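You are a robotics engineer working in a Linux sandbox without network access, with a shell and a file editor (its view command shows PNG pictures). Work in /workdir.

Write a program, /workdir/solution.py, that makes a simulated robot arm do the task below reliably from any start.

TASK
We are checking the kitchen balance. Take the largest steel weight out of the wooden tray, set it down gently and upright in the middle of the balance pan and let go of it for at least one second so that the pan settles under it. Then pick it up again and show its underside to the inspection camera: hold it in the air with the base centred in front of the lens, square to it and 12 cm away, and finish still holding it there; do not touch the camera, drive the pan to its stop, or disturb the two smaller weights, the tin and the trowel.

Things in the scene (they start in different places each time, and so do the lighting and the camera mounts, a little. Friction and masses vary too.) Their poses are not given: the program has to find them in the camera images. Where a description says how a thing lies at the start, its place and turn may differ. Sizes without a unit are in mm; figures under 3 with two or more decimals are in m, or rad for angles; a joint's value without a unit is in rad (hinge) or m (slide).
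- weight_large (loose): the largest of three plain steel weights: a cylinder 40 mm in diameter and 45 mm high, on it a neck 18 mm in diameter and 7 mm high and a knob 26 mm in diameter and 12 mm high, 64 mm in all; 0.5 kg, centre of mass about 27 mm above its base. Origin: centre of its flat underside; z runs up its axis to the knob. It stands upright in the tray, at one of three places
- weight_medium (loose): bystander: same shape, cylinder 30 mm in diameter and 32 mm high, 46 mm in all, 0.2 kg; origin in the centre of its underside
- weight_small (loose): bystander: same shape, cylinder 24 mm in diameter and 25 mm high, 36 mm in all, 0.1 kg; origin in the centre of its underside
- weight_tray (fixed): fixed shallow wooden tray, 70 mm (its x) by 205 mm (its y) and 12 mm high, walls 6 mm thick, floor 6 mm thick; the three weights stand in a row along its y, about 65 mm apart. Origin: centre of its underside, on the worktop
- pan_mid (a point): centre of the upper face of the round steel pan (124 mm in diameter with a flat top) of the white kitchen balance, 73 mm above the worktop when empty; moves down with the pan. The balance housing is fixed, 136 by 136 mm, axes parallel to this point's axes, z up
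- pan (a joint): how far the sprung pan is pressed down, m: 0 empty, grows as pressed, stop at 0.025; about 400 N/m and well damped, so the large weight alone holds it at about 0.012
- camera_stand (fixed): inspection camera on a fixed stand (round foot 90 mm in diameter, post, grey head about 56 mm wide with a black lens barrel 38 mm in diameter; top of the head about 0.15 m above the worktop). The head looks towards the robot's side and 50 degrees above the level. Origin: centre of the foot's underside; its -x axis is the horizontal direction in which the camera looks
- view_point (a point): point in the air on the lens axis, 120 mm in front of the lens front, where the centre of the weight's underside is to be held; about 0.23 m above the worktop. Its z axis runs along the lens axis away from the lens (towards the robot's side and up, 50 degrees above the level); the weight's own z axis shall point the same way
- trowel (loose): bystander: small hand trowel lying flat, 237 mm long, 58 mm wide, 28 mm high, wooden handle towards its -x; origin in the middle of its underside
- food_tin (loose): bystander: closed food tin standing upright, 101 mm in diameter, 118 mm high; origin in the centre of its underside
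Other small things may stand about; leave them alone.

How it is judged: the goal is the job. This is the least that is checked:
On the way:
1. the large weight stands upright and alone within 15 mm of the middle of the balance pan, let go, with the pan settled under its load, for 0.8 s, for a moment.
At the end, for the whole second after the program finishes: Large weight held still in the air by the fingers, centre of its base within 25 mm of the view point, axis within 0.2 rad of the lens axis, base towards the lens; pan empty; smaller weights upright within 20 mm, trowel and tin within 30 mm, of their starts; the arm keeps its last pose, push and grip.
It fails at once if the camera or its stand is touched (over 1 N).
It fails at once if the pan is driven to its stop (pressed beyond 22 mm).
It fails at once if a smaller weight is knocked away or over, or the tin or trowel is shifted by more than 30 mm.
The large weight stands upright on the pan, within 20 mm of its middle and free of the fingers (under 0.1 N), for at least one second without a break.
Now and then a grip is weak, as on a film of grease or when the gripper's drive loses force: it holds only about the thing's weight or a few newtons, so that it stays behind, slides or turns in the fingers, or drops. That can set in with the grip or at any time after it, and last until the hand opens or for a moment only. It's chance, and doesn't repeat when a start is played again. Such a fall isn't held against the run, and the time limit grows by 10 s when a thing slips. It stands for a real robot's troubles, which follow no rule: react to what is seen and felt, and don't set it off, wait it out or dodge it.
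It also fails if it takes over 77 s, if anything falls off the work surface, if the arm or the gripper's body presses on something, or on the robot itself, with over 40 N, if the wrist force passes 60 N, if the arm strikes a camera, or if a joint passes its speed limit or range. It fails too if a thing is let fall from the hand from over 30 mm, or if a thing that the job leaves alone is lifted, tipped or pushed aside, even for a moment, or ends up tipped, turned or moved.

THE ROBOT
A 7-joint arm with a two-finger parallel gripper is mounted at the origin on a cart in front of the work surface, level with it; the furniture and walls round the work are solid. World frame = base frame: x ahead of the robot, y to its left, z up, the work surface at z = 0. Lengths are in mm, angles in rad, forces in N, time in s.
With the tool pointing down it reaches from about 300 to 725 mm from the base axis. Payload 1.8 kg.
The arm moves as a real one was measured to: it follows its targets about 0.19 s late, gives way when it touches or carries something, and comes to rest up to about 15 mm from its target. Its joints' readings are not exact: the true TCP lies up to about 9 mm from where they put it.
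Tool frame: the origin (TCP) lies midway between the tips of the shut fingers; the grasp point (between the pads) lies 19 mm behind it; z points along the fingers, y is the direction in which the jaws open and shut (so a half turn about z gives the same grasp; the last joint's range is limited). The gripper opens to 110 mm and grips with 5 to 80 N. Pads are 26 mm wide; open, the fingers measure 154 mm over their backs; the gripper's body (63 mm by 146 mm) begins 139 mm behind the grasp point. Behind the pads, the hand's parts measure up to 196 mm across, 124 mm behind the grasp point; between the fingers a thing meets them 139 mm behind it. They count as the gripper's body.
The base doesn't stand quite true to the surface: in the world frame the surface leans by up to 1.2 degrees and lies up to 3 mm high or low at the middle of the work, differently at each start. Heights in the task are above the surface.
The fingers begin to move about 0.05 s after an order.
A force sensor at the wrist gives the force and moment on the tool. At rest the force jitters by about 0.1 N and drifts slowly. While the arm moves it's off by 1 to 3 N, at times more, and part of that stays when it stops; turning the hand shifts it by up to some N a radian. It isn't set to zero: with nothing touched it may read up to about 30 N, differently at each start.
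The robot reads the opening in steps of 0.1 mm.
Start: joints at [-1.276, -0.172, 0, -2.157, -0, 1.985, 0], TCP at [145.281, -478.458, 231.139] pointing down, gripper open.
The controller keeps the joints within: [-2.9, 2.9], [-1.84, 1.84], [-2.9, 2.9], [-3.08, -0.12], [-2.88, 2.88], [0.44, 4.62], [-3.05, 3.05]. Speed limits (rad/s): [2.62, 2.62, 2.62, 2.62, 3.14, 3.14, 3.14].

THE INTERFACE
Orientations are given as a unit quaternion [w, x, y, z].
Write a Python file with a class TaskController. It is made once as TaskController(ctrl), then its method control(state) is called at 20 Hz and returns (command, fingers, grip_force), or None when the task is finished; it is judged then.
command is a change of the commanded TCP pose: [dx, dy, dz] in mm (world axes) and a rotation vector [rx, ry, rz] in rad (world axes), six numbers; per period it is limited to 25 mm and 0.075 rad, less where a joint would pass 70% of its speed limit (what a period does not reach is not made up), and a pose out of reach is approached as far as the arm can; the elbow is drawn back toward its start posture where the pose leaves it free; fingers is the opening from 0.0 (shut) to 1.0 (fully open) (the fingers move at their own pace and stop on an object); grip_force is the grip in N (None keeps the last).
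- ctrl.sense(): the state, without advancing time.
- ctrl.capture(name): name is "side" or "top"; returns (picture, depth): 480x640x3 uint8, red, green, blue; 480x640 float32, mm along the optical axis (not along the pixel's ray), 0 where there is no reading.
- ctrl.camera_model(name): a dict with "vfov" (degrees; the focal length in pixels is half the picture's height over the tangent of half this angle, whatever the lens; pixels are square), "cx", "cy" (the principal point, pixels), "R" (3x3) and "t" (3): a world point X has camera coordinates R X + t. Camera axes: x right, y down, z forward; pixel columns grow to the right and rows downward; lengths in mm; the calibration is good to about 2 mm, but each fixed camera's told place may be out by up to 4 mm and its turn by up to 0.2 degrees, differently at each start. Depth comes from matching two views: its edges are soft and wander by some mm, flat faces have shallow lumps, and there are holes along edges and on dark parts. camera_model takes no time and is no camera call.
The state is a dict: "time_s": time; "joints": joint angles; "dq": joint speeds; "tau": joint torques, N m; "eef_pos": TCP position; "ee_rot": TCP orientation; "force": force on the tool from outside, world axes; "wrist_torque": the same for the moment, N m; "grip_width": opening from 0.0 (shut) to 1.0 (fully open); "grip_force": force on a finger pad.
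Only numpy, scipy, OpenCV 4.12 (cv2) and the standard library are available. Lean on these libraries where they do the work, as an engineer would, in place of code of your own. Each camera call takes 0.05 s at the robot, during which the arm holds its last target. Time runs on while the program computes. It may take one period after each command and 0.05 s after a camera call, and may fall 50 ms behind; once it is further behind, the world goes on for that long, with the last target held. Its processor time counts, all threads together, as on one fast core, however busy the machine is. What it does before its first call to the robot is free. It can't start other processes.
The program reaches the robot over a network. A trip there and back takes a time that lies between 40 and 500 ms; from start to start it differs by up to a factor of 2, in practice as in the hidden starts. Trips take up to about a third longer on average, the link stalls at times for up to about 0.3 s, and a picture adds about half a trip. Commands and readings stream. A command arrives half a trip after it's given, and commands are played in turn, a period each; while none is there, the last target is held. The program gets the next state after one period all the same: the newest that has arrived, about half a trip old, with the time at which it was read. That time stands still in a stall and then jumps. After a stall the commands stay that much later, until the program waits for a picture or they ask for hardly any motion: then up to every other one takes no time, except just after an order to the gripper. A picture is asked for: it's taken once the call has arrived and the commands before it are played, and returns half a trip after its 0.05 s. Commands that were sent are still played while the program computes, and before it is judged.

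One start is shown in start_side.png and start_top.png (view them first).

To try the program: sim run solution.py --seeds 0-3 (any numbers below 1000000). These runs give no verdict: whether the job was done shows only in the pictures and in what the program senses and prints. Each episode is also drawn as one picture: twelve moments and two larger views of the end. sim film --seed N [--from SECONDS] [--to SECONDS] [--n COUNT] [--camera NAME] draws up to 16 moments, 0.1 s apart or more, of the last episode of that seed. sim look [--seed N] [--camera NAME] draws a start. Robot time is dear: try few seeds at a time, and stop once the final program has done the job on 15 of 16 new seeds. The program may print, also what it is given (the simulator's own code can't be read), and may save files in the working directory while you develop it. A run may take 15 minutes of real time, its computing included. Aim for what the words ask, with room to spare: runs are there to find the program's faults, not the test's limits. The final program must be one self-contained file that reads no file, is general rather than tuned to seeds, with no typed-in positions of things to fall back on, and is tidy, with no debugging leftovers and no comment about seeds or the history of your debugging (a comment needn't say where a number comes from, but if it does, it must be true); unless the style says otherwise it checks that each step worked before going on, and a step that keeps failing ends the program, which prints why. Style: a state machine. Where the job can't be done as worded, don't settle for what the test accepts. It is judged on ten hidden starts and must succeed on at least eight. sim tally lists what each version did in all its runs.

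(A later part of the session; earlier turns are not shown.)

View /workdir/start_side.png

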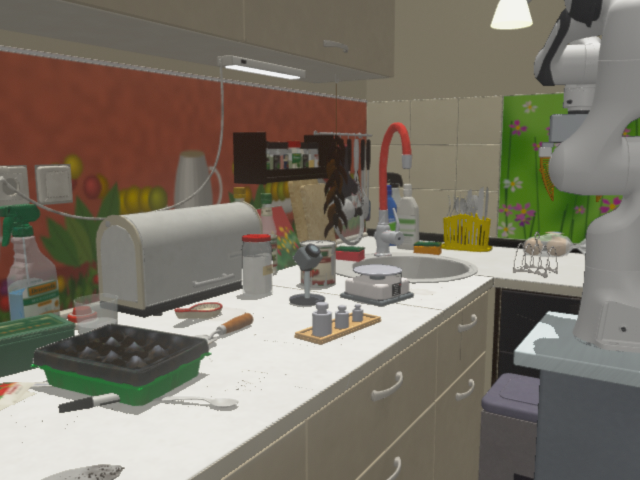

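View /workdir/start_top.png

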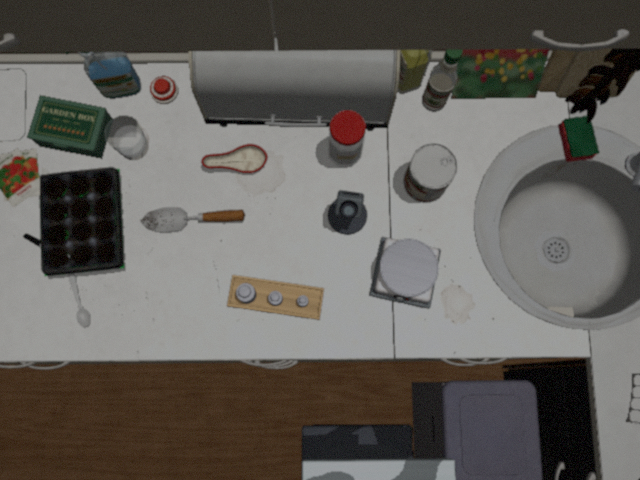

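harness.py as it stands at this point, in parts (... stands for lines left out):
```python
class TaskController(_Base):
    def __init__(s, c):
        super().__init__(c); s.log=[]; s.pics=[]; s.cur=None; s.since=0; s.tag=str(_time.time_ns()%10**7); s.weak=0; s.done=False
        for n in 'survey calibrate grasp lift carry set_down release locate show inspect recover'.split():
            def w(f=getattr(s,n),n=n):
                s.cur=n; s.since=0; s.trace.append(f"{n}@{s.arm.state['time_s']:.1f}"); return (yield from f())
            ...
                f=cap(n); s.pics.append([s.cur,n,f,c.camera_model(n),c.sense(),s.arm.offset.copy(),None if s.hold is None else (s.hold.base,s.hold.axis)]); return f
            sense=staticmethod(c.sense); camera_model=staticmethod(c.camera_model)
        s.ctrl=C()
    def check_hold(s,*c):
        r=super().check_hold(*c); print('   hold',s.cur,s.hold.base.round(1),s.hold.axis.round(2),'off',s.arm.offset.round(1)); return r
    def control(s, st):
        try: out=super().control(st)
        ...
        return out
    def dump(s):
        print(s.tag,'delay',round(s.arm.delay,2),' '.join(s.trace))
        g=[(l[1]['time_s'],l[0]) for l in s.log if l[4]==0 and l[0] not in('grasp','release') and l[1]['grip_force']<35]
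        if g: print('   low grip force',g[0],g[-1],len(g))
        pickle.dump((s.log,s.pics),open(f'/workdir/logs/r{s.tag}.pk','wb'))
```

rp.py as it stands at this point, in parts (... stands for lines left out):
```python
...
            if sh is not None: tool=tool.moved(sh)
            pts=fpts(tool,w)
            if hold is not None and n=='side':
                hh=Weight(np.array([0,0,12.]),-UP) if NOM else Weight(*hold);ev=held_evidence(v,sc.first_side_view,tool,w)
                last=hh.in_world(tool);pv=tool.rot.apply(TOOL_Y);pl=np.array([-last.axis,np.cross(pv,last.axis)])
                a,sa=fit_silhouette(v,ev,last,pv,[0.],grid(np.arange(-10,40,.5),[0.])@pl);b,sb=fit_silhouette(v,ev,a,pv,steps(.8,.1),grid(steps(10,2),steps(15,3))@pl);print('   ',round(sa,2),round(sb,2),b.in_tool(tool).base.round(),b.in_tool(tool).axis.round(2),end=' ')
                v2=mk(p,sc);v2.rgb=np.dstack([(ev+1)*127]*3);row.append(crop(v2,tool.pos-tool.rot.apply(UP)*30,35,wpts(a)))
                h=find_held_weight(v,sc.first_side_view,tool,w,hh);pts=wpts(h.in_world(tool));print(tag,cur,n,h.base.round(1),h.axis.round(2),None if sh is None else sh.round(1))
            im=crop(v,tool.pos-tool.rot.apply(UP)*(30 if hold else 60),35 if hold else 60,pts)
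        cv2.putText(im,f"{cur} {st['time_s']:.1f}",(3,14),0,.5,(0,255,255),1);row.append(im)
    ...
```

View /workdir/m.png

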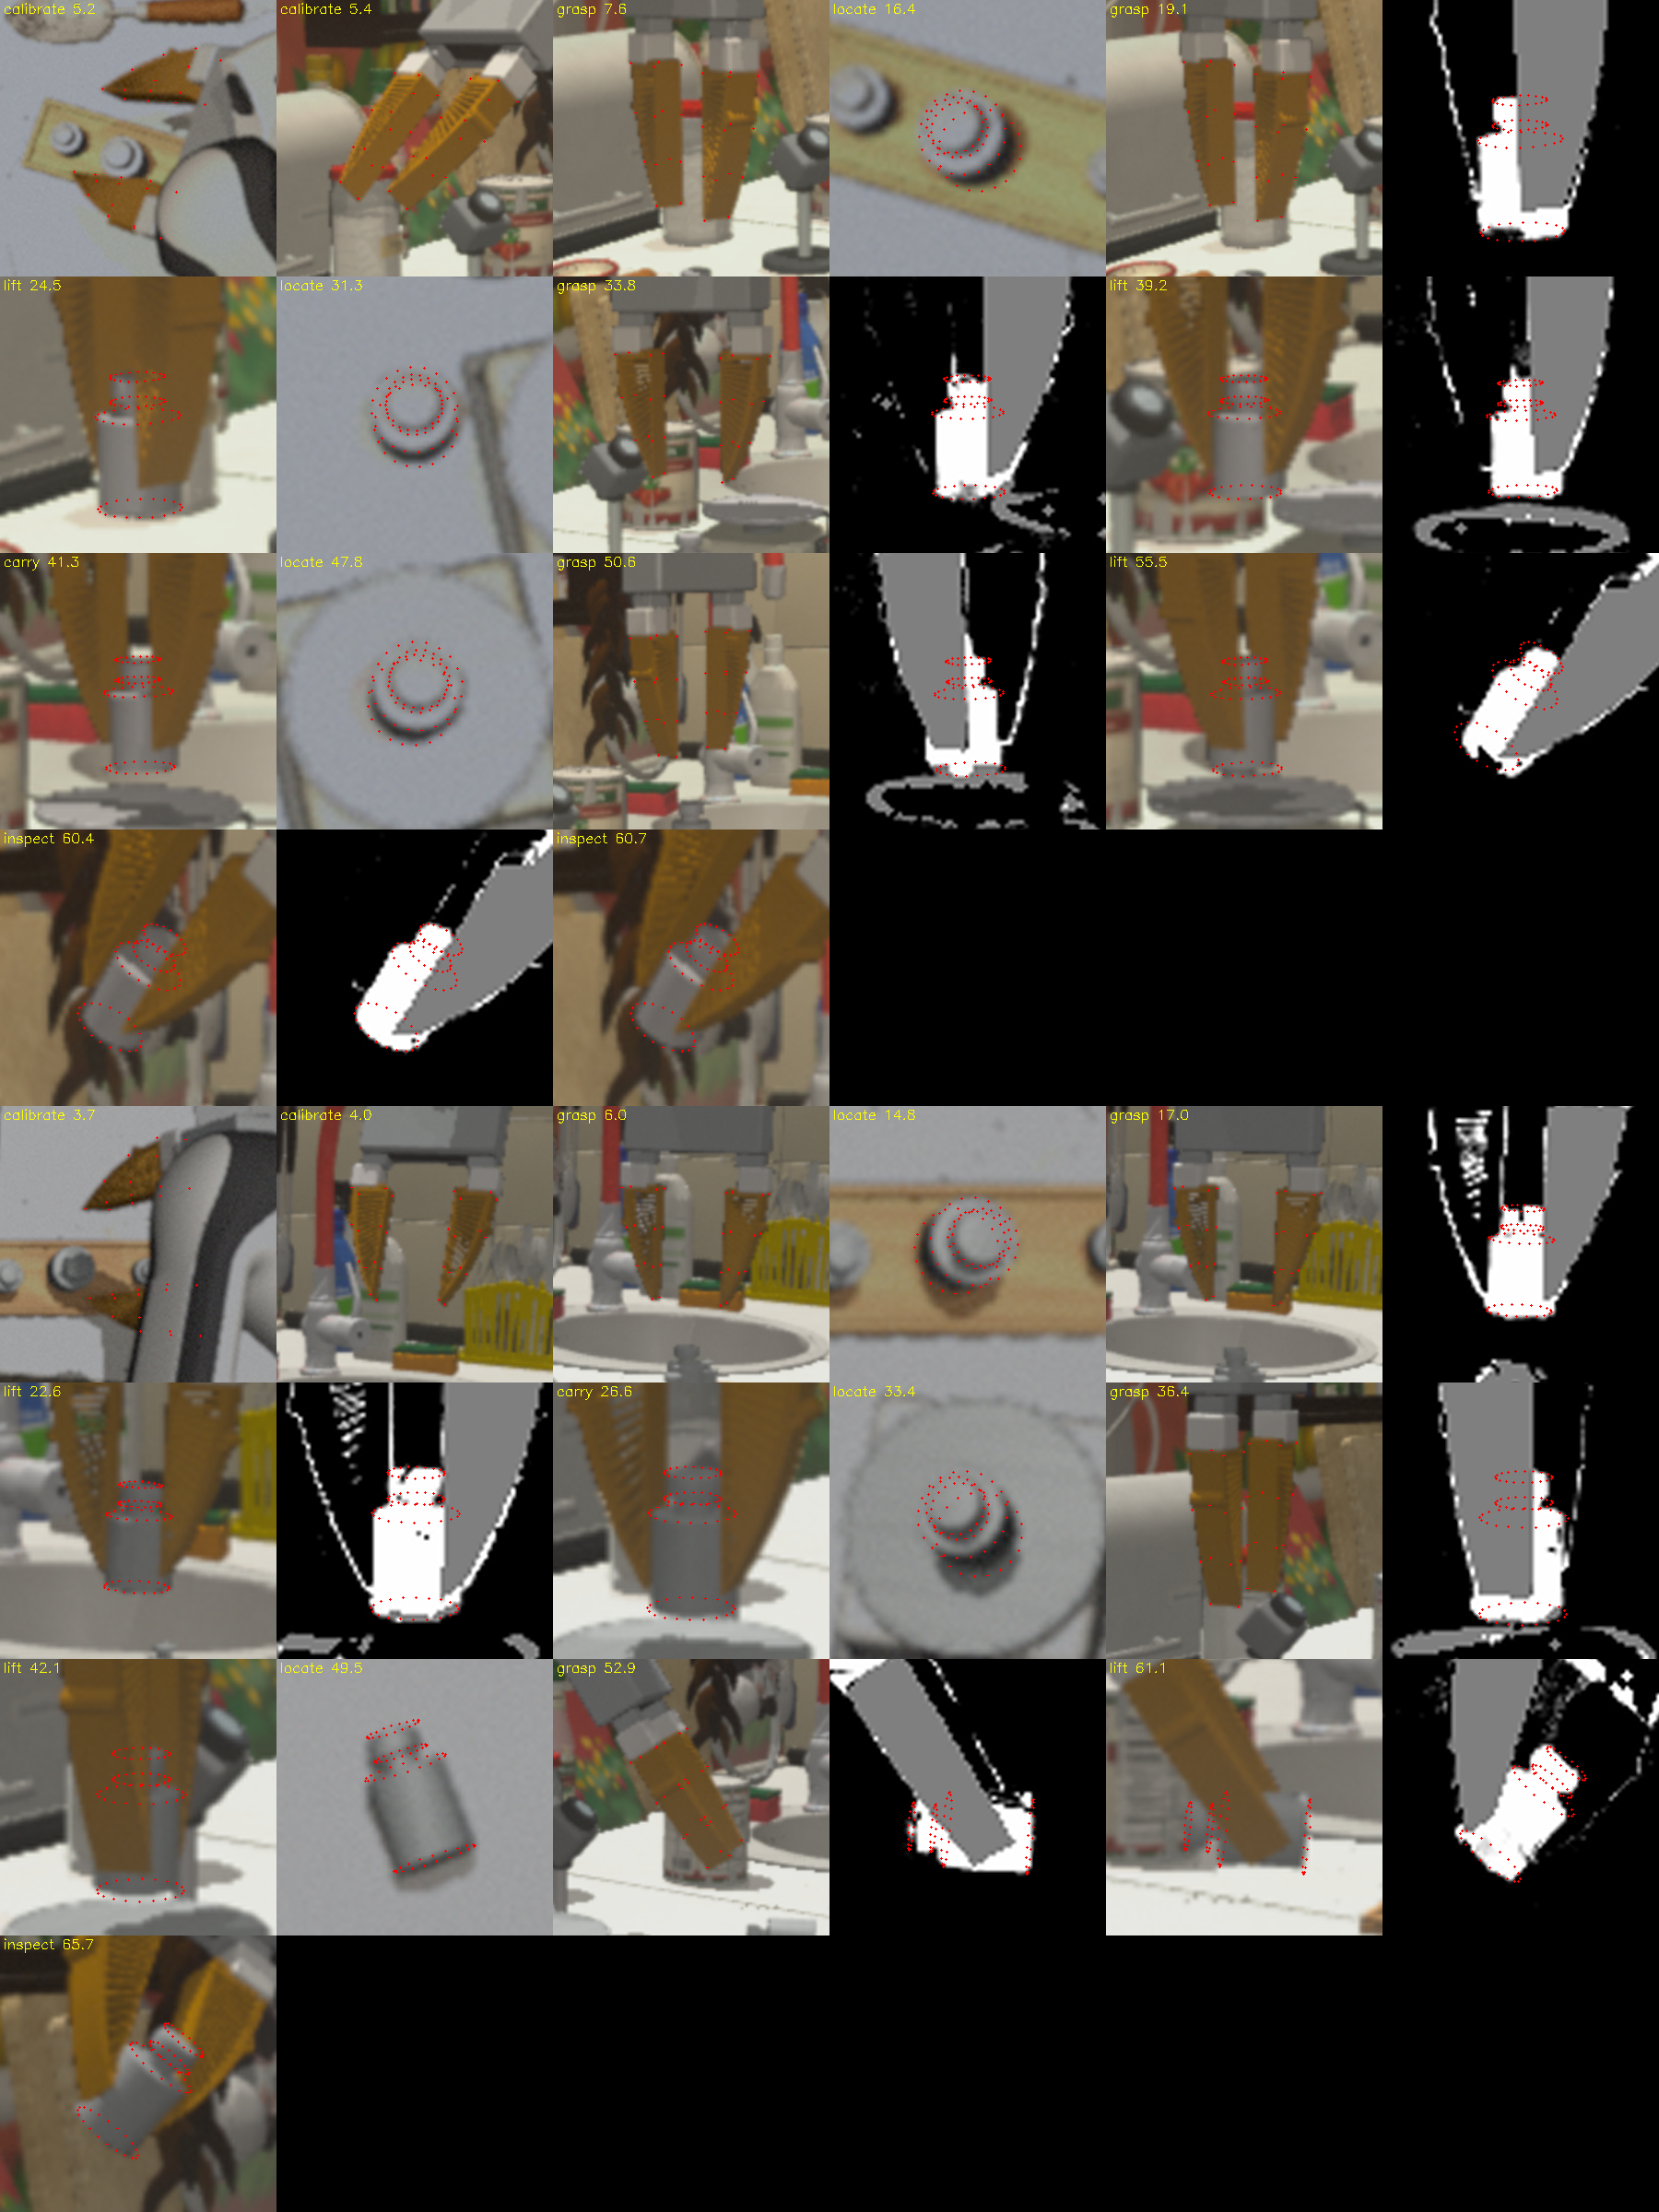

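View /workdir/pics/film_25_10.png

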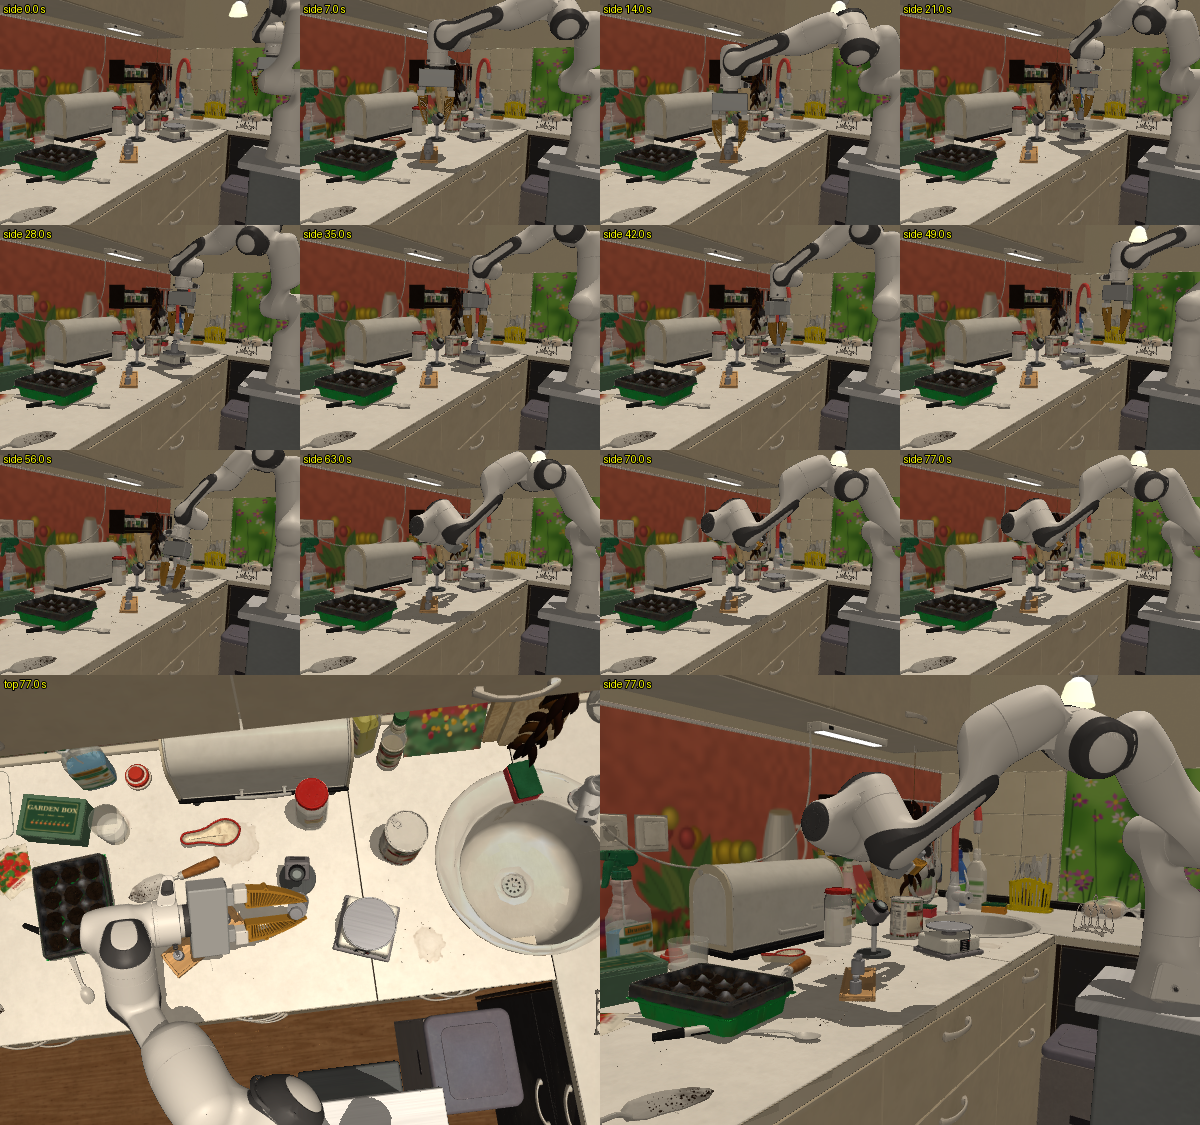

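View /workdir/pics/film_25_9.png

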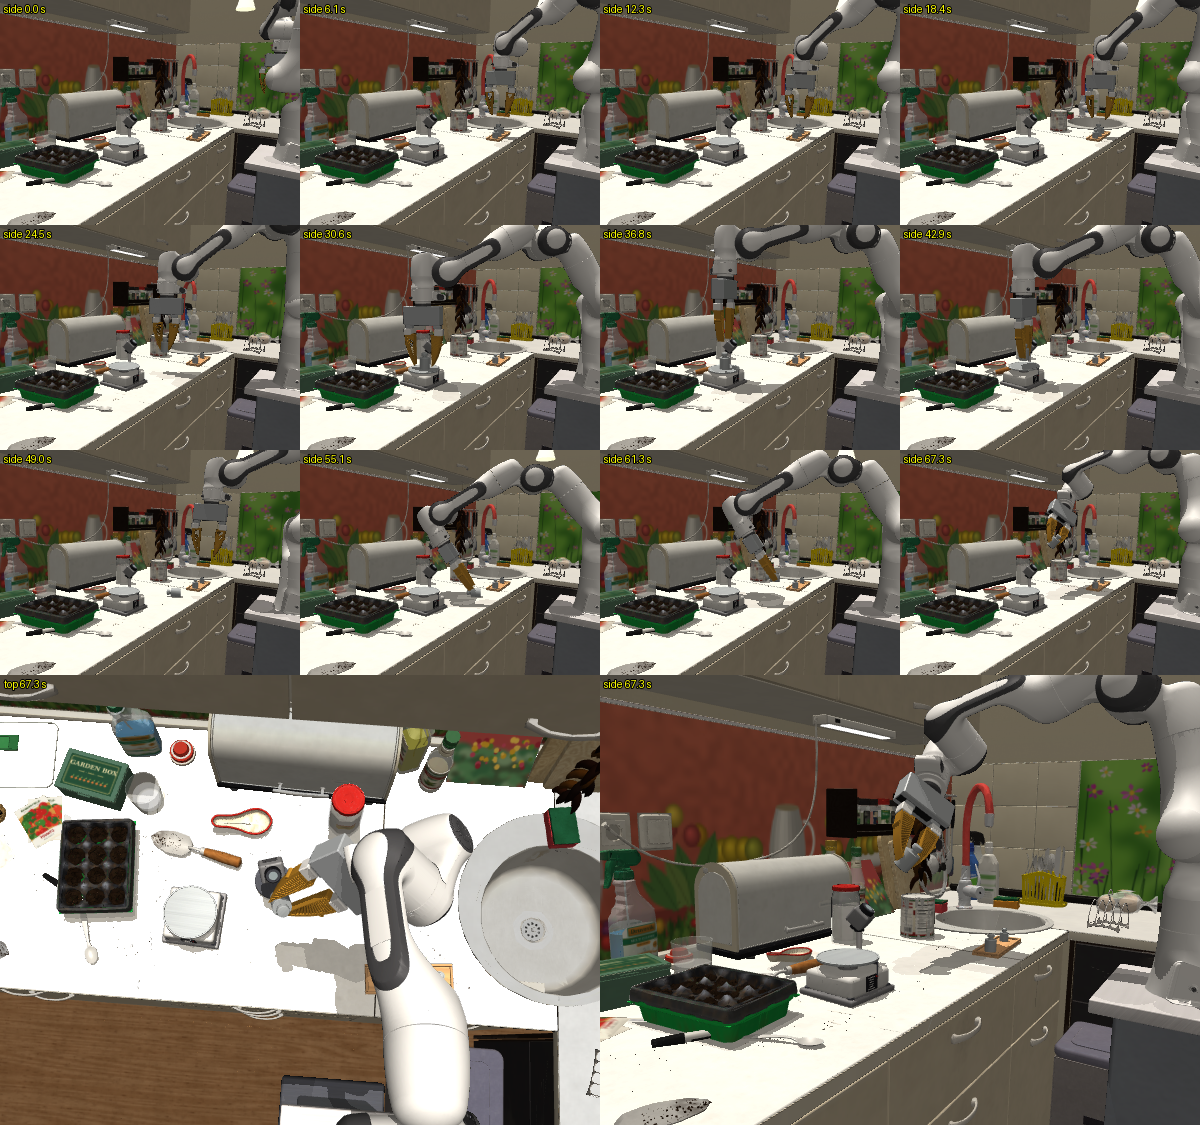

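```bash
cd /workdir; python3 lg.py 4788105 52.5 59 5; python3 lg.py 4788105 36 40.5 5;python3 - <<'E'
from ed import *
# planner: ignore what lies below the goal
rep('''    def crowding(self, positions, rotations, hold):
        centres, radii = self.spheres(hold)
        centres = positions[:, None] + centres @ rotations.as_matrix().reshape(-1, 3, 3).transpose(0, 2, 1)
        gaps = self.scene.obstacles.query(centres, distance_upper_bound=120.0)[0]
        gaps = np.minimum(gaps, centres[..., 2] + 10) - radii
''','''    def crowding(self, positions, rotations, hold, floor=0.0):
        """A cost for how near the hand comes to things higher than `floor`, and to the worktop."""
        centres, radii = self.spheres(hold)
        turns = rotations.as_matrix().reshape(-1, 3, 3).transpose(0, 2, 1)
        centres = positions[:, None] + centres @ turns
        obstacles = self.scene.obstacles
        gaps, nearest = obstacles.query(centres, distance_upper_bound=120.0)
        gaps[obstacles.data[nearest % obstacles.n, 2] < floor] = np.inf
        gaps = np.minimum(gaps, centres[..., 2] + 20) - radii
''')
rep("            return dislike + 20 * wrist_turn + self.crowding(goal.pos[None], goal.rot, hold)",
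    "            crowding = self.crowding(goal.pos[None], goal.rot, hold, floor=goal.pos[2] + 8)\n            return dislike + 20 * wrist_turn + crowding")
rep('''        for flip in (0.0, np.pi):
            rot = lean * pointing_down(azimuth(weight.axis) + flip)
            options.append((Pose(weight.point(25.0) + 9 * rot.apply(UP), rot), 1500 * (0.75 - slant)))
''','''        for flip, dislike in ((np.pi, 0.0), (0.0, 100.0)):  # the first suits the view point better
            rot = lean * pointing_down(azimuth(weight.axis) + flip)
            tool = Pose(weight.point(25.0) + 9 * rot.apply(UP), rot)
            options.append((tool, dislike + 1500 * (0.75 - slant)))
''')
between('def holding_options','# ---------------------------------------------------------------- moving','''def holding_options(hold, target, jaws, eye):
    """Tool poses that put the held weight at `target`.

    Best with the jaws along `jaws`, the hand upright, and the weight in sight of `eye`.
    """
    flat, sight = unit(jaws - (jaws @ target.axis) * target.axis), unit(target.base - eye)
    first = Rotation.align_vectors([target.axis, flat], [hold.axis, TOOL_Y], [np.inf, 1])[0]
    options = []
    for rot in spins(target.axis) * first:
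        _, y, z = rot.as_matrix().T
        dislike = 300 * (1 - (y @ flat) ** 2) + 1500 * z[2] + 600 * max(0.0, z @ sight)
        options.append((Pose(target.base - rot.apply(hold.base), rot), dislike))
    return options


''')
rep("        self.top_eye, self.first_side_view = top.eye, side\n","        self.top, self.side = top, side\n")
s=open('solution.py').read() if False else None
import ed
ed.s=ed.s.replace("self.scene.top_eye","self.scene.top.eye").replace("self.scene.first_side_view","self.scene.side")
rep('''            floor = np.median(self.ground[blob])
            if self.off_pan_middle(centre) < PAN_RADIUS:
                floor = PAN_HEIGHT - PAN_SINK
''','''            on_pan = self.off_pan_middle(centre) < PAN_RADIUS
            floor = PAN_HEIGHT - PAN_SINK if on_pan else np.median(self.ground[blob])
''')
rep("refine_lying(top, top.height - floor, centre)","refine_lying(top, top.height - self.ground + on_pan * PAN_SINK, centre)")
rep('''    """The weight's pose in the tool frame, last known as `hold`.
''','''    """The weight's pose in the tool frame, last known as `hold`; None if it doesn't show.
''')
rep('''    if abs(unit(tool.pos - view.eye) @ pivot) > 0.25:''','''    if abs(unit(tool.pos - view.eye) @ pivot) > 0.25 and score > 0:''')
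rep('''            best = turned
        elif shifted_score > score + 0.08:
            best = shifted
    return best.in_tool(tool)''','''            best, score = turned, turned_score
        elif shifted_score > score + 0.08:
            best, score = shifted, shifted_score
    return best.in_tool(tool) if score > 0.25 else None''')
rep('''limit=BUMP_FORCE):
        """Go to `goal` at an even pace, with a ramp at each end."""''','''limit=BUMP_FORCE, stop=lambda: False):
        """Go to `goal` at an even pace, with a ramp at each end, or until `stop()`."""''')
rep('''            # What friction needed''','''            if stop():
                return
            # What friction needed''')
rep('''    def force(self, count=3):''','''    def grip_is_weak(self):
        return self.state["grip_force"] < 0.85 * GRIP_FORCE

    def force(self, count=3):''')
between('class State(Enum)','class TaskController','''class State(Enum):
    SURVEY = auto()     # find the things
    CALIBRATE = auto()  # find the fingers, above the tray
    APPROACH = auto()   # put the open fingers round the weight's body
    GRIP = auto()       # close them
    LIFT = auto()       # raise the weight and see that it came along
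    REGRIP = auto()     # the grip felt weak on lifting: put the weight back and open
    CARRY = auto()      # bring it over the middle of the pan
    SET_DOWN = auto()   # lower it until the pan bears it
    RELEASE = auto()    # let go and back off
    LOCATE = auto()     # draw away, look where the weight is and whether it has been weighed
    SHOW = auto()       # bring its base to the view point
    INSPECT = auto()    # see that it is there and stays there
    RECOVER = auto()    # after a slip or a bump
    DONE = auto()


''')
between('class TaskController',None,'''class TaskController:
    MOST_VISITS = 8       # of any one state
    LAST_RETURN = 50.0    # s; later than this there is no time to go back to the pan and regrip

    def __init__(self, ctrl):
        self.ctrl = ctrl
        self.arm = self.scene = self.planner = None
        self.weight = None      # its pose in the world when it last rested
        self.grasp = None       # the tool pose from which it is taken
        self.empty_force = 0.0  # upward wrist force there, before gripping
        self.hold = None        # its pose in the tool frame, while it is held
        self.placed = False     # it was set down on the pan, which is still to be checked
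        self.weighed = False
        self.machine = self.run()

    def control(self, state):
        if self.arm is None:
            self.arm = Arm(state)
        self.arm.update(state)
        command = next(self.machine, None)
        if command is None:
            return None
        return command, self.arm.opening / FULL_OPENING, GRIP_FORCE

    def run(self):
        """The state machine. Each state is a generator of commands that returns the next state."""
        handlers = {
            State.SURVEY: self.survey, State.CALIBRATE: self.calibrate,
            State.APPROACH: self.approach, State.GRIP: self.grip, State.LIFT: self.lift,
            State.REGRIP: self.regrip, State.CARRY: self.carry, State.SET_DOWN: self.set_down,
            State.RELEASE: self.release, State.LOCATE: self.locate, State.SHOW: self.show,
            State.INSPECT: self.inspect, State.RECOVER: self.recover}
        state, visits = State.SURVEY, Counter()
        while state is not State.DONE:
            visits[state] += 1
            try:
                if visits[state] > self.MOST_VISITS:
                    raise Failure("the step keeps failing")
                state = yield from handlers[state]()
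            except (Slip, Bump) as trouble:
                self.say(f"{state.name}: {trouble}")
                state = State.RECOVER
            except Failure as failure:
                self.say(f"giving up in {state.name}: {failure}")
                return

    def say(self, text):
        print(f"{self.arm.state['time_s']:5.1f} s  {text}")

    # ---- shared steps

    def look(self, name, count=1):
        frames = [self.ctrl.capture(name) for _ in range(count)]
        self.arm.update(self.ctrl.sense())
        shift = self.scene.side_shift if self.scene and name == "side" else np.zeros(3)
        return View(frames, self.ctrl.camera_model(name), shift)

    def find_hand(self, *views):
        """Correct the arm's offset by where the fingers show; False if a view doesn't have them."""
        tool = self.arm.pose
        shifts = [find_fingers(view, tool, self.arm.width) for view in views]
        if any(shift is None for shift in shifts):
            return False
        planes = [view.across(tool.pos) for view in views]
        design = np.vstack(planes + [0.1 * np.eye(3)])
        wanted = np.concatenate([plane @ shift for plane, shift in zip(planes, shifts)] + [np.zeros(3)])
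        self.arm.offset = self.arm.offset + np.linalg.lstsq(design, wanted, rcond=None)[0]
        return True

    def check_hold(self, tolerance=9.0):
        """Measure the weight in the fingers; False if it has moved in them."""
        for name, first in (("side", self.scene.side), ("top", self.scene.top)):
            view = self.look(name)
            hold = self.find_hand(view) and find_held_weight(view, first, self.arm.pose,
                                                             self.arm.width, self.hold)
            if hold:
                break
        else:
            self.say("neither camera shows the held weight: going by the fingers' opening")
            return True
        (slide, turn), self.hold = hold.differs(self.hold), hold
        if slide > tolerance or turn > 0.15:
            self.say(f"the weight has moved in the fingers by {slide:.0f} mm and {turn:.2f} rad")
            return False
        return True

    def choose(self, options):
        return self.planner.choose(self.arm.target, options, self.arm.state["joints"], self.hold)

    def route(self, goal):
        return self.planner.detour(self.arm.target, goal, self.arm.state["joints"], self.hold)

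    def travel(self, goal):
        detour = self.route(goal)
        if detour is None:
            raise Failure("there is no way to the next pose")
        yield from self.arm.move(goal, FREE_SPEED if self.hold is None else CARRY_SPEED, detour)

    def bring_weight_to(self, target, jaws):
        yield from self.travel(self.choose(holding_options(self.hold, target, jaws, self.scene.side.eye)))

    def shift_weight_to(self, target):
        """Make the small move that takes the held weight to `target`."""
        tool = self.arm.target
        rot = swing(self.hold.in_world(tool).axis, target.axis) * tool.rot
        yield from self.arm.move(Pose(target.base - rot.apply(self.hold.base), rot), APPROACH_SPEED)

    def choose_grasp(self):
        in_tray = self.scene.in_tray(self.weight.base)
        jaws = np.cross(UP, self.scene.tray_along) if in_tray else self.lens_heading()
        return self.choose(grasp_options(self.weight, jaws))

    def lens_heading(self):
        return heading(azimuth(self.scene.lens_axis))

    def reach_in(self):
        """Go straight along the fingers to the grasp."""
        tare, inward = self.arm.force(5), self.grasp.rot.apply(UP)
        distance = (self.grasp.pos - self.arm.target.pos) @ inward
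        yield from self.arm.advance(inward, distance, 75.0, stop=lambda: self.arm.guard(tare, 7.0))
        yield from self.arm.settle(3.0)

    def lower(self, distance, force):
        """Lower the weight gently by `distance`, or until the wrist's upward force passes `force`."""
        speed = min(28.0, 10.0 / self.arm.delay)
        yield from self.arm.advance(-UP, distance, speed, stop=lambda: self.arm.force(2)[2] > force)
        yield from self.arm.settle()

    def open_hand(self):
        self.arm.least_width, self.hold = 0.0, None
        yield from self.arm.set_fingers(OPENING)
        if self.arm.width < OPENING - 10:
            raise Failure("the fingers don't open")
        self.arm.start_from_here()

    # ---- states

    def survey(self):
        began = self.arm.state["time_s"]
        top, side = self.look("top", 2), self.look("side")
        trip = ((self.arm.state["time_s"] - began) / 3 - PERIOD) / 1.5  # a picture takes 1.5 trips
        self.arm.delay = ARM_DELAY + 1.3 * np.clip(trip, 0.04, 0.5)
        self.scene = Scene(top, side)
        self.planner = Planner(self.scene)
        self.weight = self.scene.first_weight
        self.arm.opening = OPENING
        yield from self.arm.step()
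        return State.CALIBRATE

    def calibrate(self):
        """Lean the hand out of the top camera's line of sight, so that both cameras see the fingers."""
        grasp = self.choose_grasp()
        pos, jaws = self.scene.table.at(grasp.pos, TRAVEL_HEIGHT), grasp.rot.apply(TOOL_Y)
        slant = np.arcsin(np.cross(-UP, unit(pos - self.scene.top.eye)) @ jaws)
        for lean in sorted((slant + 0.6, slant - 0.6), key=abs):
            pose = Pose(pos, Rotation.from_rotvec(lean * jaws) * grasp.rot)
            if self.route(pose) is None:
                continue
            yield from self.travel(pose)
            yield from self.arm.settle()
            if self.find_hand(self.look("top"), self.look("side")):
                return State.APPROACH
        self.say("the fingers don't show in both cameras at once: going by the side camera")
        return State.APPROACH

    def approach(self):
        self.grasp = self.choose_grasp()
        yield from self.travel(self.grasp.backed_off(WAY_IN))
        yield from self.arm.settle()
        self.find_hand(self.look("side"))
        yield from self.arm.move(self.grasp.backed_off(WAY_IN - 15), APPROACH_SPEED)
        yield from self.reach_in()
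        return State.GRIP

    def grip(self):
        self.empty_force = self.arm.force(4)[2]
        yield from self.arm.set_fingers(0.0)
        if not HOLDING_WIDTH[0] < self.arm.width < HOLDING_WIDTH[1]:
            self.say(f"the grasp missed: the fingers stopped at {self.arm.width:.0f} mm")
            return State.RELEASE
        seen = self.weight.in_tool(self.arm.pose)
        self.hold = Weight(seen.base * [1, 0, 1], unit(seen.axis * [1, 0, 1]))  # the jaws centre it
        self.arm.least_width = HOLDING_WIDTH[0]
        return State.LIFT

    def lift(self):
        arm = self.arm

        def weak_near_rest():
            return arm.grip_is_weak() and np.linalg.norm(arm.pose.pos - self.grasp.pos) < 12

        base = self.hold.in_world(arm.pose).base
        goal = arm.pose.moved(max(self.scene.pan[2] + CARRY_GAP - base[2], 30.0) * UP)
        arm.start_from_here(SAG)
        yield from arm.move(goal, APPROACH_SPEED, limit=BUMP_FORCE + WEIGHT_LOAD, stop=weak_near_rest)
        if np.linalg.norm(arm.target.pos - goal.pos) > 1:
            self.say("the grip feels weak")
            return State.REGRIP
        yield from arm.settle(6.0, VERTICAL)
        firm = self.check_hold() and arm.width > HOLDING_WIDTH[0] and not arm.grip_is_weak()
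        return State.SHOW if self.weighed and firm else State.CARRY

    def regrip(self):
        yield from self.arm.settle()
        rise = self.arm.pose.pos[2] - self.grasp.pos[2]
        if rise > 5:
            yield from self.lower(rise + 2 * SAG, self.empty_force - 0.5 * WEIGHT_LOAD)
        if rise > 20:  # it may not stand where it stood
            return State.RELEASE
        yield from self.open_hand()
        if np.linalg.norm(self.arm.pose.pos - self.grasp.pos) > 4:
            yield from self.arm.move(self.grasp, APPROACH_SPEED)
            yield from self.arm.settle(3.0)
        return State.GRIP

    def carry(self):
        target = Weight(self.scene.pan + CARRY_GAP * UP, self.scene.table.normal)
        yield from self.bring_weight_to(target, self.lens_heading())
        yield from self.arm.settle(5.0, VERTICAL)
        self.check_hold()
        miss, tilt = self.hold.in_world(self.arm.target).differs(target)
        if miss > 6 or tilt > 0.1:
            yield from self.shift_weight_to(target)
            yield from self.arm.settle(5.0, VERTICAL)
        return State.SET_DOWN

    def set_down(self):
        """Lower in strokes until the wrist is relieved of most of the weight."""
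        tare = self.arm.force(5)[2]
        stroke, enough = CARRY_GAP + PAN_SINK + 2 * SAG, 0.5 * WEIGHT_LOAD
        for _ in range(5):
            yield from self.lower(stroke, tare + enough)
            borne = self.arm.force(4)[2] - tare
            sunk = self.scene.pan[2] - self.hold.in_world(self.arm.pose).base[2]
            if (borne > 0.7 * WEIGHT_LOAD and sunk > -CARRY_GAP / 2) or sunk > PAN_SINK + 1:
                self.placed = True
                return State.RELEASE
            if borne > WEIGHT_LOAD:  # it met the pan early, so it hangs lower than it was seen to
                self.placed = True
                return State.RELEASE
            stroke, enough = np.clip(3.5 * (WEIGHT_LOAD - borne), 2.0, 10.0), max(borne, 0) + 2.0
        raise Failure("the pan doesn't take the weight")

    def release(self):
        yield from self.open_hand()
        yield from self.arm.move(self.arm.target.backed_off(WAY_OUT), 2 * APPROACH_SPEED,
                                 limit=3 * BUMP_FORCE)
        return State.LOCATE

    def locate(self):
        left = self.arm.target
        for margin in (150.0, 330.0):
            yield from self.travel(self.choose(look_options(left, self.scene.top.eye, margin)))
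            yield from self.arm.wait(ARM_DELAY)
            top = self.look("top")
            top.measure_heights()
            self.weight = self.scene.find_weight(top)
            if self.weight is not None:
                break
        else:
            raise Failure("the large weight is not to be seen")
        if self.placed:
            off, sink = self.scene.off_pan_middle(self.weight.base), self.scene.pan_sink(top)
            good = self.weight.upright() and off < 12 and abs(sink - PAN_SINK) < 5
            self.placed, self.weighed = False, self.weighed or good
            self.say(f"{'weighed' if good else 'not well placed'}: {off:.1f} mm from the middle, "
                     f"pan down by {sink:.1f} mm")
        return State.APPROACH

    def show(self):
        """With the jaws one above the other, gravity doesn't turn the weight between them."""
        yield from self.bring_weight_to(self.scene.view_pose, UP)
        yield from self.arm.settle(4.0)
        return State.INSPECT

    def inspect(self):
        target = self.scene.view_pose
        if not self.check_hold() or self.arm.grip_is_weak():
            yield from self.arm.wait(0.3)
            sliding = not self.check_hold(tolerance=2.5)
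            if sliding and self.arm.state["time_s"] < self.LAST_RETURN:
                return State.CARRY
        yield from self.arm.step()
        miss, tilt = self.hold.in_world(self.arm.pose).differs(target)
        if miss > 8 or tilt > 0.08:
            yield from self.shift_weight_to(target)
            yield from self.arm.settle(4.0)
            return State.INSPECT
        self.say(f"showing the base: {miss:.1f} mm from the view point, {tilt:.2f} rad off the axis")
        return State.DONE

    def recover(self):
        """Stop, and go on with the weight if it still hangs in the fingers, else without it."""
        self.arm.least_width = 0.0
        yield from self.arm.settle()
        if self.hold is None or self.arm.width < EMPTY_WIDTH:
            return State.RELEASE
        if self.arm.width < HOLDING_WIDTH[0]:  # the pads have caught the knob
            self.hold = Weight(np.array([0.0, 0.0, WEIGHT_HEIGHT - 18]), -UP)
        self.arm.least_width = self.arm.width - 5
        return State.LIFT
''')
rep('''            if (borne > 0.7 * WEIGHT_LOAD and sunk > -CARRY_GAP / 2) or sunk > PAN_SINK + 1:
                self.placed = True
                return State.RELEASE
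            if borne > WEIGHT_LOAD:  # it met the pan early, so it hangs lower than it was seen to
''','''            if borne > 0.7 * WEIGHT_LOAD or sunk > PAN_SINK + 1:
''')
rep('''        self.view_point = lens + VIEW_DISTANCE * self.lens_axis
''','''        self.view_pose = Weight(lens + VIEW_DISTANCE * self.lens_axis, self.lens_axis)
''')
rep('''        self.turn_trim += 0.5 * gain * np.clip(turn - np.clip(turn, -0.035, 0.035), -0.1, 0.1)''','''        self.turn_trim += gain * np.clip(turn - np.clip(turn, -0.035, 0.035), -0.05, 0.05)''')
save()
E
sed -i "s/survey calibrate grasp lift/survey calibrate approach grip regrip lift/; s/>86:/>76:/; s/not in('grasp','release')/not in('grip','release')/; s/def check_hold(s,\*c):/def check_hold(s,*c,**k):/; s/check_hold(\*c)/check_hold(*c,**k)/" harness.py; sed -i 's/sc.first_side_view/sc.side/g; s/;pts=wpts(h.in_world(tool))/ or hh;pts=wpts(h.in_world(tool))/' rp.py; ./go.sh 10 "('show',45,8,48)"; ./go.sh 11-12 "('carry',22,8,48)"
```

```text
52.53 grasp [527.4 151.4 101.5] err [ 0.8  4.5 -2.5] trim [-0. -0.  0.] F [-6.7 -2.7 -9. ] 72.0 0.0
53.12 grasp [526.3 150.9 100.9] err [ 2.8  2.5 -1.7] trim [-0. -0.  0.] F [-7.  -2.7 -9.2] 72.0 0.0
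53.38 grasp [523.  149.5  99.1] err [6.2 3.4 0.1] trim [-0. -0.  0.] F [-6.8 -2.8 -9.2] 72.0 0.0
53.62 grasp [520.9 148.7  95.9] err [8.5 3.4 3.3] trim [-0.5 -0.2  0.4] F [-6.9 -2.6 -9.2] 72.0 0.0
53.86 grasp [515.6 146.5  87.5] err [13.2  4.3 11. ] trim [-2.1 -0.6  1.5] F [-7.  -2.4 -8.7] 72.0 0.0
54.13 grasp [507.7 143.3  75.2] err [14.5  4.5 18.5] trim [-3.2 -0.6  2.2] F [-7.1 -2.5 -8.8] 72.0 0.0
54.38 grasp [498.4 139.5  60.4] err [18.2  5.7 22.7] trim [-4.1 -0.4  2.7] F [-6.5 -2.4 -9. ] 72.0 0.0
54.62 grasp [490.3 136.2  47.6] err [18.2  5.6 22.1] trim [-5.2 -0.2  3.4] F [-6.9 -2.2 -8.7] 72.0 0.0
54.88 grasp [481.2 132.6  33.3] err [17.   5.1 22.7] trim [-6.2  0.1  3.9] F [-7.1 -2.8 -9.1] 72.0 0.0
55.13 grasp [471.8 128.8  18.5] err [16.6  5.2 25.1] trim [-6.6  0.6  4. ] F [-6.9 -2.7 -9.1] 72.0 0.0
55.34 grasp [467.9 127.2  12.4] err [12.1  3.7 19.4] trim [-6.7  0.9  4. ] F [-6.4 -2.7 -8.9] 72.0 0.0
55.63 grasp [467.9 127.2  12.4] err [ 0.6 -0.5  3.9] trim [-6.7  0.9  4. ] F [-7.1 -2.6 -9.6] 72.0 0.0
55.87 grasp [467.9 127.2  12.4] err [-2.8 -1.9  1.6] trim [-6.3  1.2  3.8] F [-6.8 -2.8 -9.2] 72.0 0.0
56.11 grasp [467.9 127.2  12.4] err [-2.4 -1.8  3.2] trim [-5.3  1.9  2.8] F [-6.8 -2.8 -9. ] 72.0 0.0
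56.38 grasp [467.9 127.2  12.4] err [-2.4 -1.5  3.4] trim [-4.4  2.5  1.5] F [-7.  -2.8 -9.3] 72.0 0.0
56.63 grasp [467.9 127.2  12.4] err [-2.3 -1.1  3.3] trim [-3.6  2.9  0.3] F [-7.  -2.7 -9.2] 72.0 0.0
56.88 grasp [467.9 127.2  12.4] err [-2.  -0.7  3.2] trim [-2.8  3.2 -0.9] F [-7.  -2.8 -9.2] 72.0 0.0
57.13 grasp [467.9 127.2  12.4] err [-1.7 -0.4  3. ] trim [-2.1  3.4 -2. ] F [-6.9 -2.9 -8.9] 72.0 0.0
57.38 grasp [467.9 127.2  12.4] err [-1.5 -0.3  2.9] trim [-1.5  3.6 -3.1] F [-6.9 -3.1 -9. ] 72.0 0.0
57.58 grasp [467.9 127.2  12.4] err [-1.2 -0.2  2.8] trim [-1.1  3.7 -4. ] F [-6.9 -2.8 -9.1] 72.0 0.0
57.88 grasp [467.9 127.2  12.4] err [-1.1 -0.2  2. ] trim [-1.1  3.7 -4. ] F [-6.9 -2.7 -8.9] 72.0 0.0
58.10 grasp [467.9 127.2  12.4] err [-1.1 -0.3  1.5] trim [-1.1  3.7 -4. ] F [-6.9 -2.9 -9. ] 70.4 0.0
58.38 grasp [467.9 127.2  12.4] err [-1.2 -0.3  1.3] trim [-1.1  3.7 -4. ] F [-6.5 -2.8 -5.8] 35.7 44.9
58.59 lift [466.8 126.8   8.2] err [-0.   0.   5.4] trim [0.1 3.8 4.1] F [-6.6 -2.7 -6. ] 35.7 44.9
58.88 lift [466.8 126.8  29.5] err [ -0.    0.  -15.9] trim [0.  2.6 5.6] F [-6.6 -2.6 -6. ] 35.7 44.9
36.45 grasp [564.5 397.5 178.3] err [ 5.1 -1.4 -1. ] trim [ 0.  0. -0.] F [-7.  -2.9 -8.5] 72.0 0.0
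36.77 grasp [564.  397.1 178.1] err [ 5.6 -1.  -0.7] trim [ 0.  0. -0.] F [-6.8 -2.8 -8.4] 72.0 0.0
37.02 grasp [563.9 397.1 174.1] err [ 5.6 -0.8  3.1] trim [-0.8  0.2  0. ] F [-6.7 -2.5 -8.5] 72.0 0.0
37.29 grasp [563.8 397.  164. ] err [ 5.5 -0.5 13.2] trim [-2.7  0.4  0. ] F [-6.8 -2.6 -8.5] 72.0 0.0
37.54 grasp [563.7 397.  153.2] err [ 5.2 -0.1 23.3] trim [-4.7  0.6  0.1] F [-6.7 -2.8 -8.5] 72.0 0.0
37.78 grasp [563.5 396.9 138.1] err [ 2.3 -0.5 31.3] trim [-6.   0.7  0.1] F [-6.5 -2.6 -8.5] 72.0 0.0
38.04 grasp [563.3 396.8 120.8] err [-2.5 -2.3 37.5] trim [-5.7  1.3  0.1] F [-6.4 -2.7 -8.6] 72.0 0.0
38.28 grasp [563.1 396.7 107.8] err [-3.8 -2.  37.7] trim [-4.3  2.2  0. ] F [-6.7 -2.3 -8. ] 72.0 0.0
38.53 grasp [563.  396.6  96.7] err [-4.5 -1.8 30.5] trim [-2.6  2.9  0. ] F [-6.8 -3.1 -8.6] 72.0 0.0
38.78 grasp [562.8 396.6  84.8] err [-3.7 -1.3 28. ] trim [-0.9  3.6 -0. ] F [-6.5 -3.  -8.3] 72.0 0.0
39.03 grasp [562.7 396.5  73.7] err [-2.1 -0.6 28.4] trim [ 0.3  3.9 -0. ] F [-6.7 -2.9 -7.9] 72.0 0.0
39.28 grasp [562.7 396.5  73. ] err [-0.5  0.1 18.1] trim [ 0.4  4.  -0. ] F [-6.7 -2.5 -8.4] 72.0 0.0
39.52 grasp [562.7 396.5  73. ] err [0.6 0.4 6.3] trim [ 0.3  3.9 -0. ] F [-7.  -2.7 -9.3] 72.0 0.0
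39.78 grasp [562.7 396.5  73. ] err [0.7 0.4 1.8] trim [ 0.1  3.8 -0.1] F [-6.6 -2.9 -8.6] 72.0 0.0
40.03 grasp [562.7 396.5  73. ] err [0.7 0.7 1.9] trim [ 0.1  3.8 -0.1] F [-6.9 -2.9 -8.6] 71.4 0.0
40.29 grasp [562.7 396.5  73. ] err [0.8 1.1 1.9] trim [ 0.1  3.8 -0.1] F [-7.1 -2.8 -8.3] 35.9 45.0
seed 10: ran (58.59 s, 1.21 s of it while the program computed)
  peaks (forces smoothed over 0.04 s; joint_speed as a share of its limit): {'wrist_N': 6.17, 'joint_speed': 0.66}
  printed:
       hold lift [ 0.6 -0.  12.5] [-0.02 -0.   -1.  ] off [-1.2  4.1 -2.6]
       hold carry [ 0.6 -0.  14.5] [-0.02 -0.   -1.  ] off [0.7 4.2 1.2]
     25.1 s  weighed: 4.5 mm from the middle, pan down by 11.2 mm
       hold lift [-0.4  0.   8.4] [-0.02  0.   -1.  ] off [-2.5  3.3 -2.1]
       forced weak grip 37.3083
     38.0 s  SHOW: the fingers have closed to 28 mm
       hold lift [-25.9  -0.   -2.8] [ 0.95 -0.   -0.3 ] off [-3.4  3.1 -3.2]
       hold inspect [-26.8  -0.   -2.5] [ 0.95 -0.   -0.3 ] off [-1.   4.   0.2]
     57.2 s  showing the base: 2.4 mm from the view point, 0.01 rad off the axis
    3283887 delay 0.34 survey@0.0 calibrate@0.7 approach@5.3 grip@12.8 lift@13.3 carry@15.3 set_down@18.4 release@21.5 locate@23.1 approach@25.1 grip@32.4 lift@33.0 show@34.9 recover@38.0 release@38.4 locate@40.0 approach@42.1 grip@49.1 lift@49.7 show@51.7 inspect@56.8
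       low grip force (37.4417, 'show') (38.3083, 'recover') 18
seed 10 drawn, picture: /workdir/pics/film_26_10.png
1 run
seed 11: ran (21.02 s, 0.73 s of it while the program computed)
  peaks (forces smoothed over 0.04 s; joint_speed as a share of its limit): {'wrist_N': 5.83, 'joint_speed': 0.53}
  printed:
       hold lift [-0.6 -0.  17.1] [-0.02  0.   -1.  ] off [-14.5  -0.8   1.1]
       forced weak grip 14.15
     14.9 s  CARRY: the fingers have closed to 31 mm
     19.4 s  giving up in APPROACH: there is no way to the next pose
    5738290 delay 0.39 survey@0.0 calibrate@0.9 approach@5.4 grip@10.1 lift@10.7 carry@12.9 recover@14.9 release@15.4 locate@17.3 approach@19.4
       low grip force (14.3583, 'carry') (15.4083, 'recover') 22
seed 12: ran (57.55 s, 1.42 s of it while the program computed)
  peaks (forces smoothed over 0.04 s; joint_speed as a share of its limit): {'wrist_N': 6.04, 'joint_speed': 0.56}
  printed:
       hold lift [ 0.2  0.  10.4] [ 0.01  0.   -1.  ] off [-4.2  5.9  0.4]
       forced weak grip 12.975
     13.7 s  CARRY: the fingers have closed to 19 mm
       hold lift [20.6  0.  14.8] [-0.72 -0.   -0.69] off [-3.   6.2  1.5]
       hold carry [14.9  0.   9.2] [-0.72  0.   -0.69] off [-2.9  6.   2.7]
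     44.0 s  weighed: 3.1 mm from the middle, pan down by 11.6 mm
       hold lift [ 0.5  0.  10.9] [ 0.01  0.   -1.  ] off [-6.9  4.2 -3.2]
       hold inspect [0.5 0.  9.4] [ 0.01  0.   -1.  ] off [-4.9  5.5 -4.4]
     56.1 s  showing the base: 2.3 mm from the view point, 0.03 rad off the axis
    8945565 delay 0.37 survey@0.0 calibrate@0.9 approach@4.5 grip@9.1 lift@9.6 carry@11.8 recover@13.7 release@14.7 locate@16.4 approach@20.6 grip@26.8 lift@27.4 carry@30.3 set_down@37.6 release@40.0 locate@41.9 approach@44.0 grip@49.8 lift@50.4 show@52.3 inspect@55.8
       low grip force (13.175, 'carry') (14.6333, 'recover') 30
seed 11 drawn, picture: /workdir/pics/film_28_11.png
seed 12 drawn, picture: /workdir/pics/film_28_12.png
2 run
```

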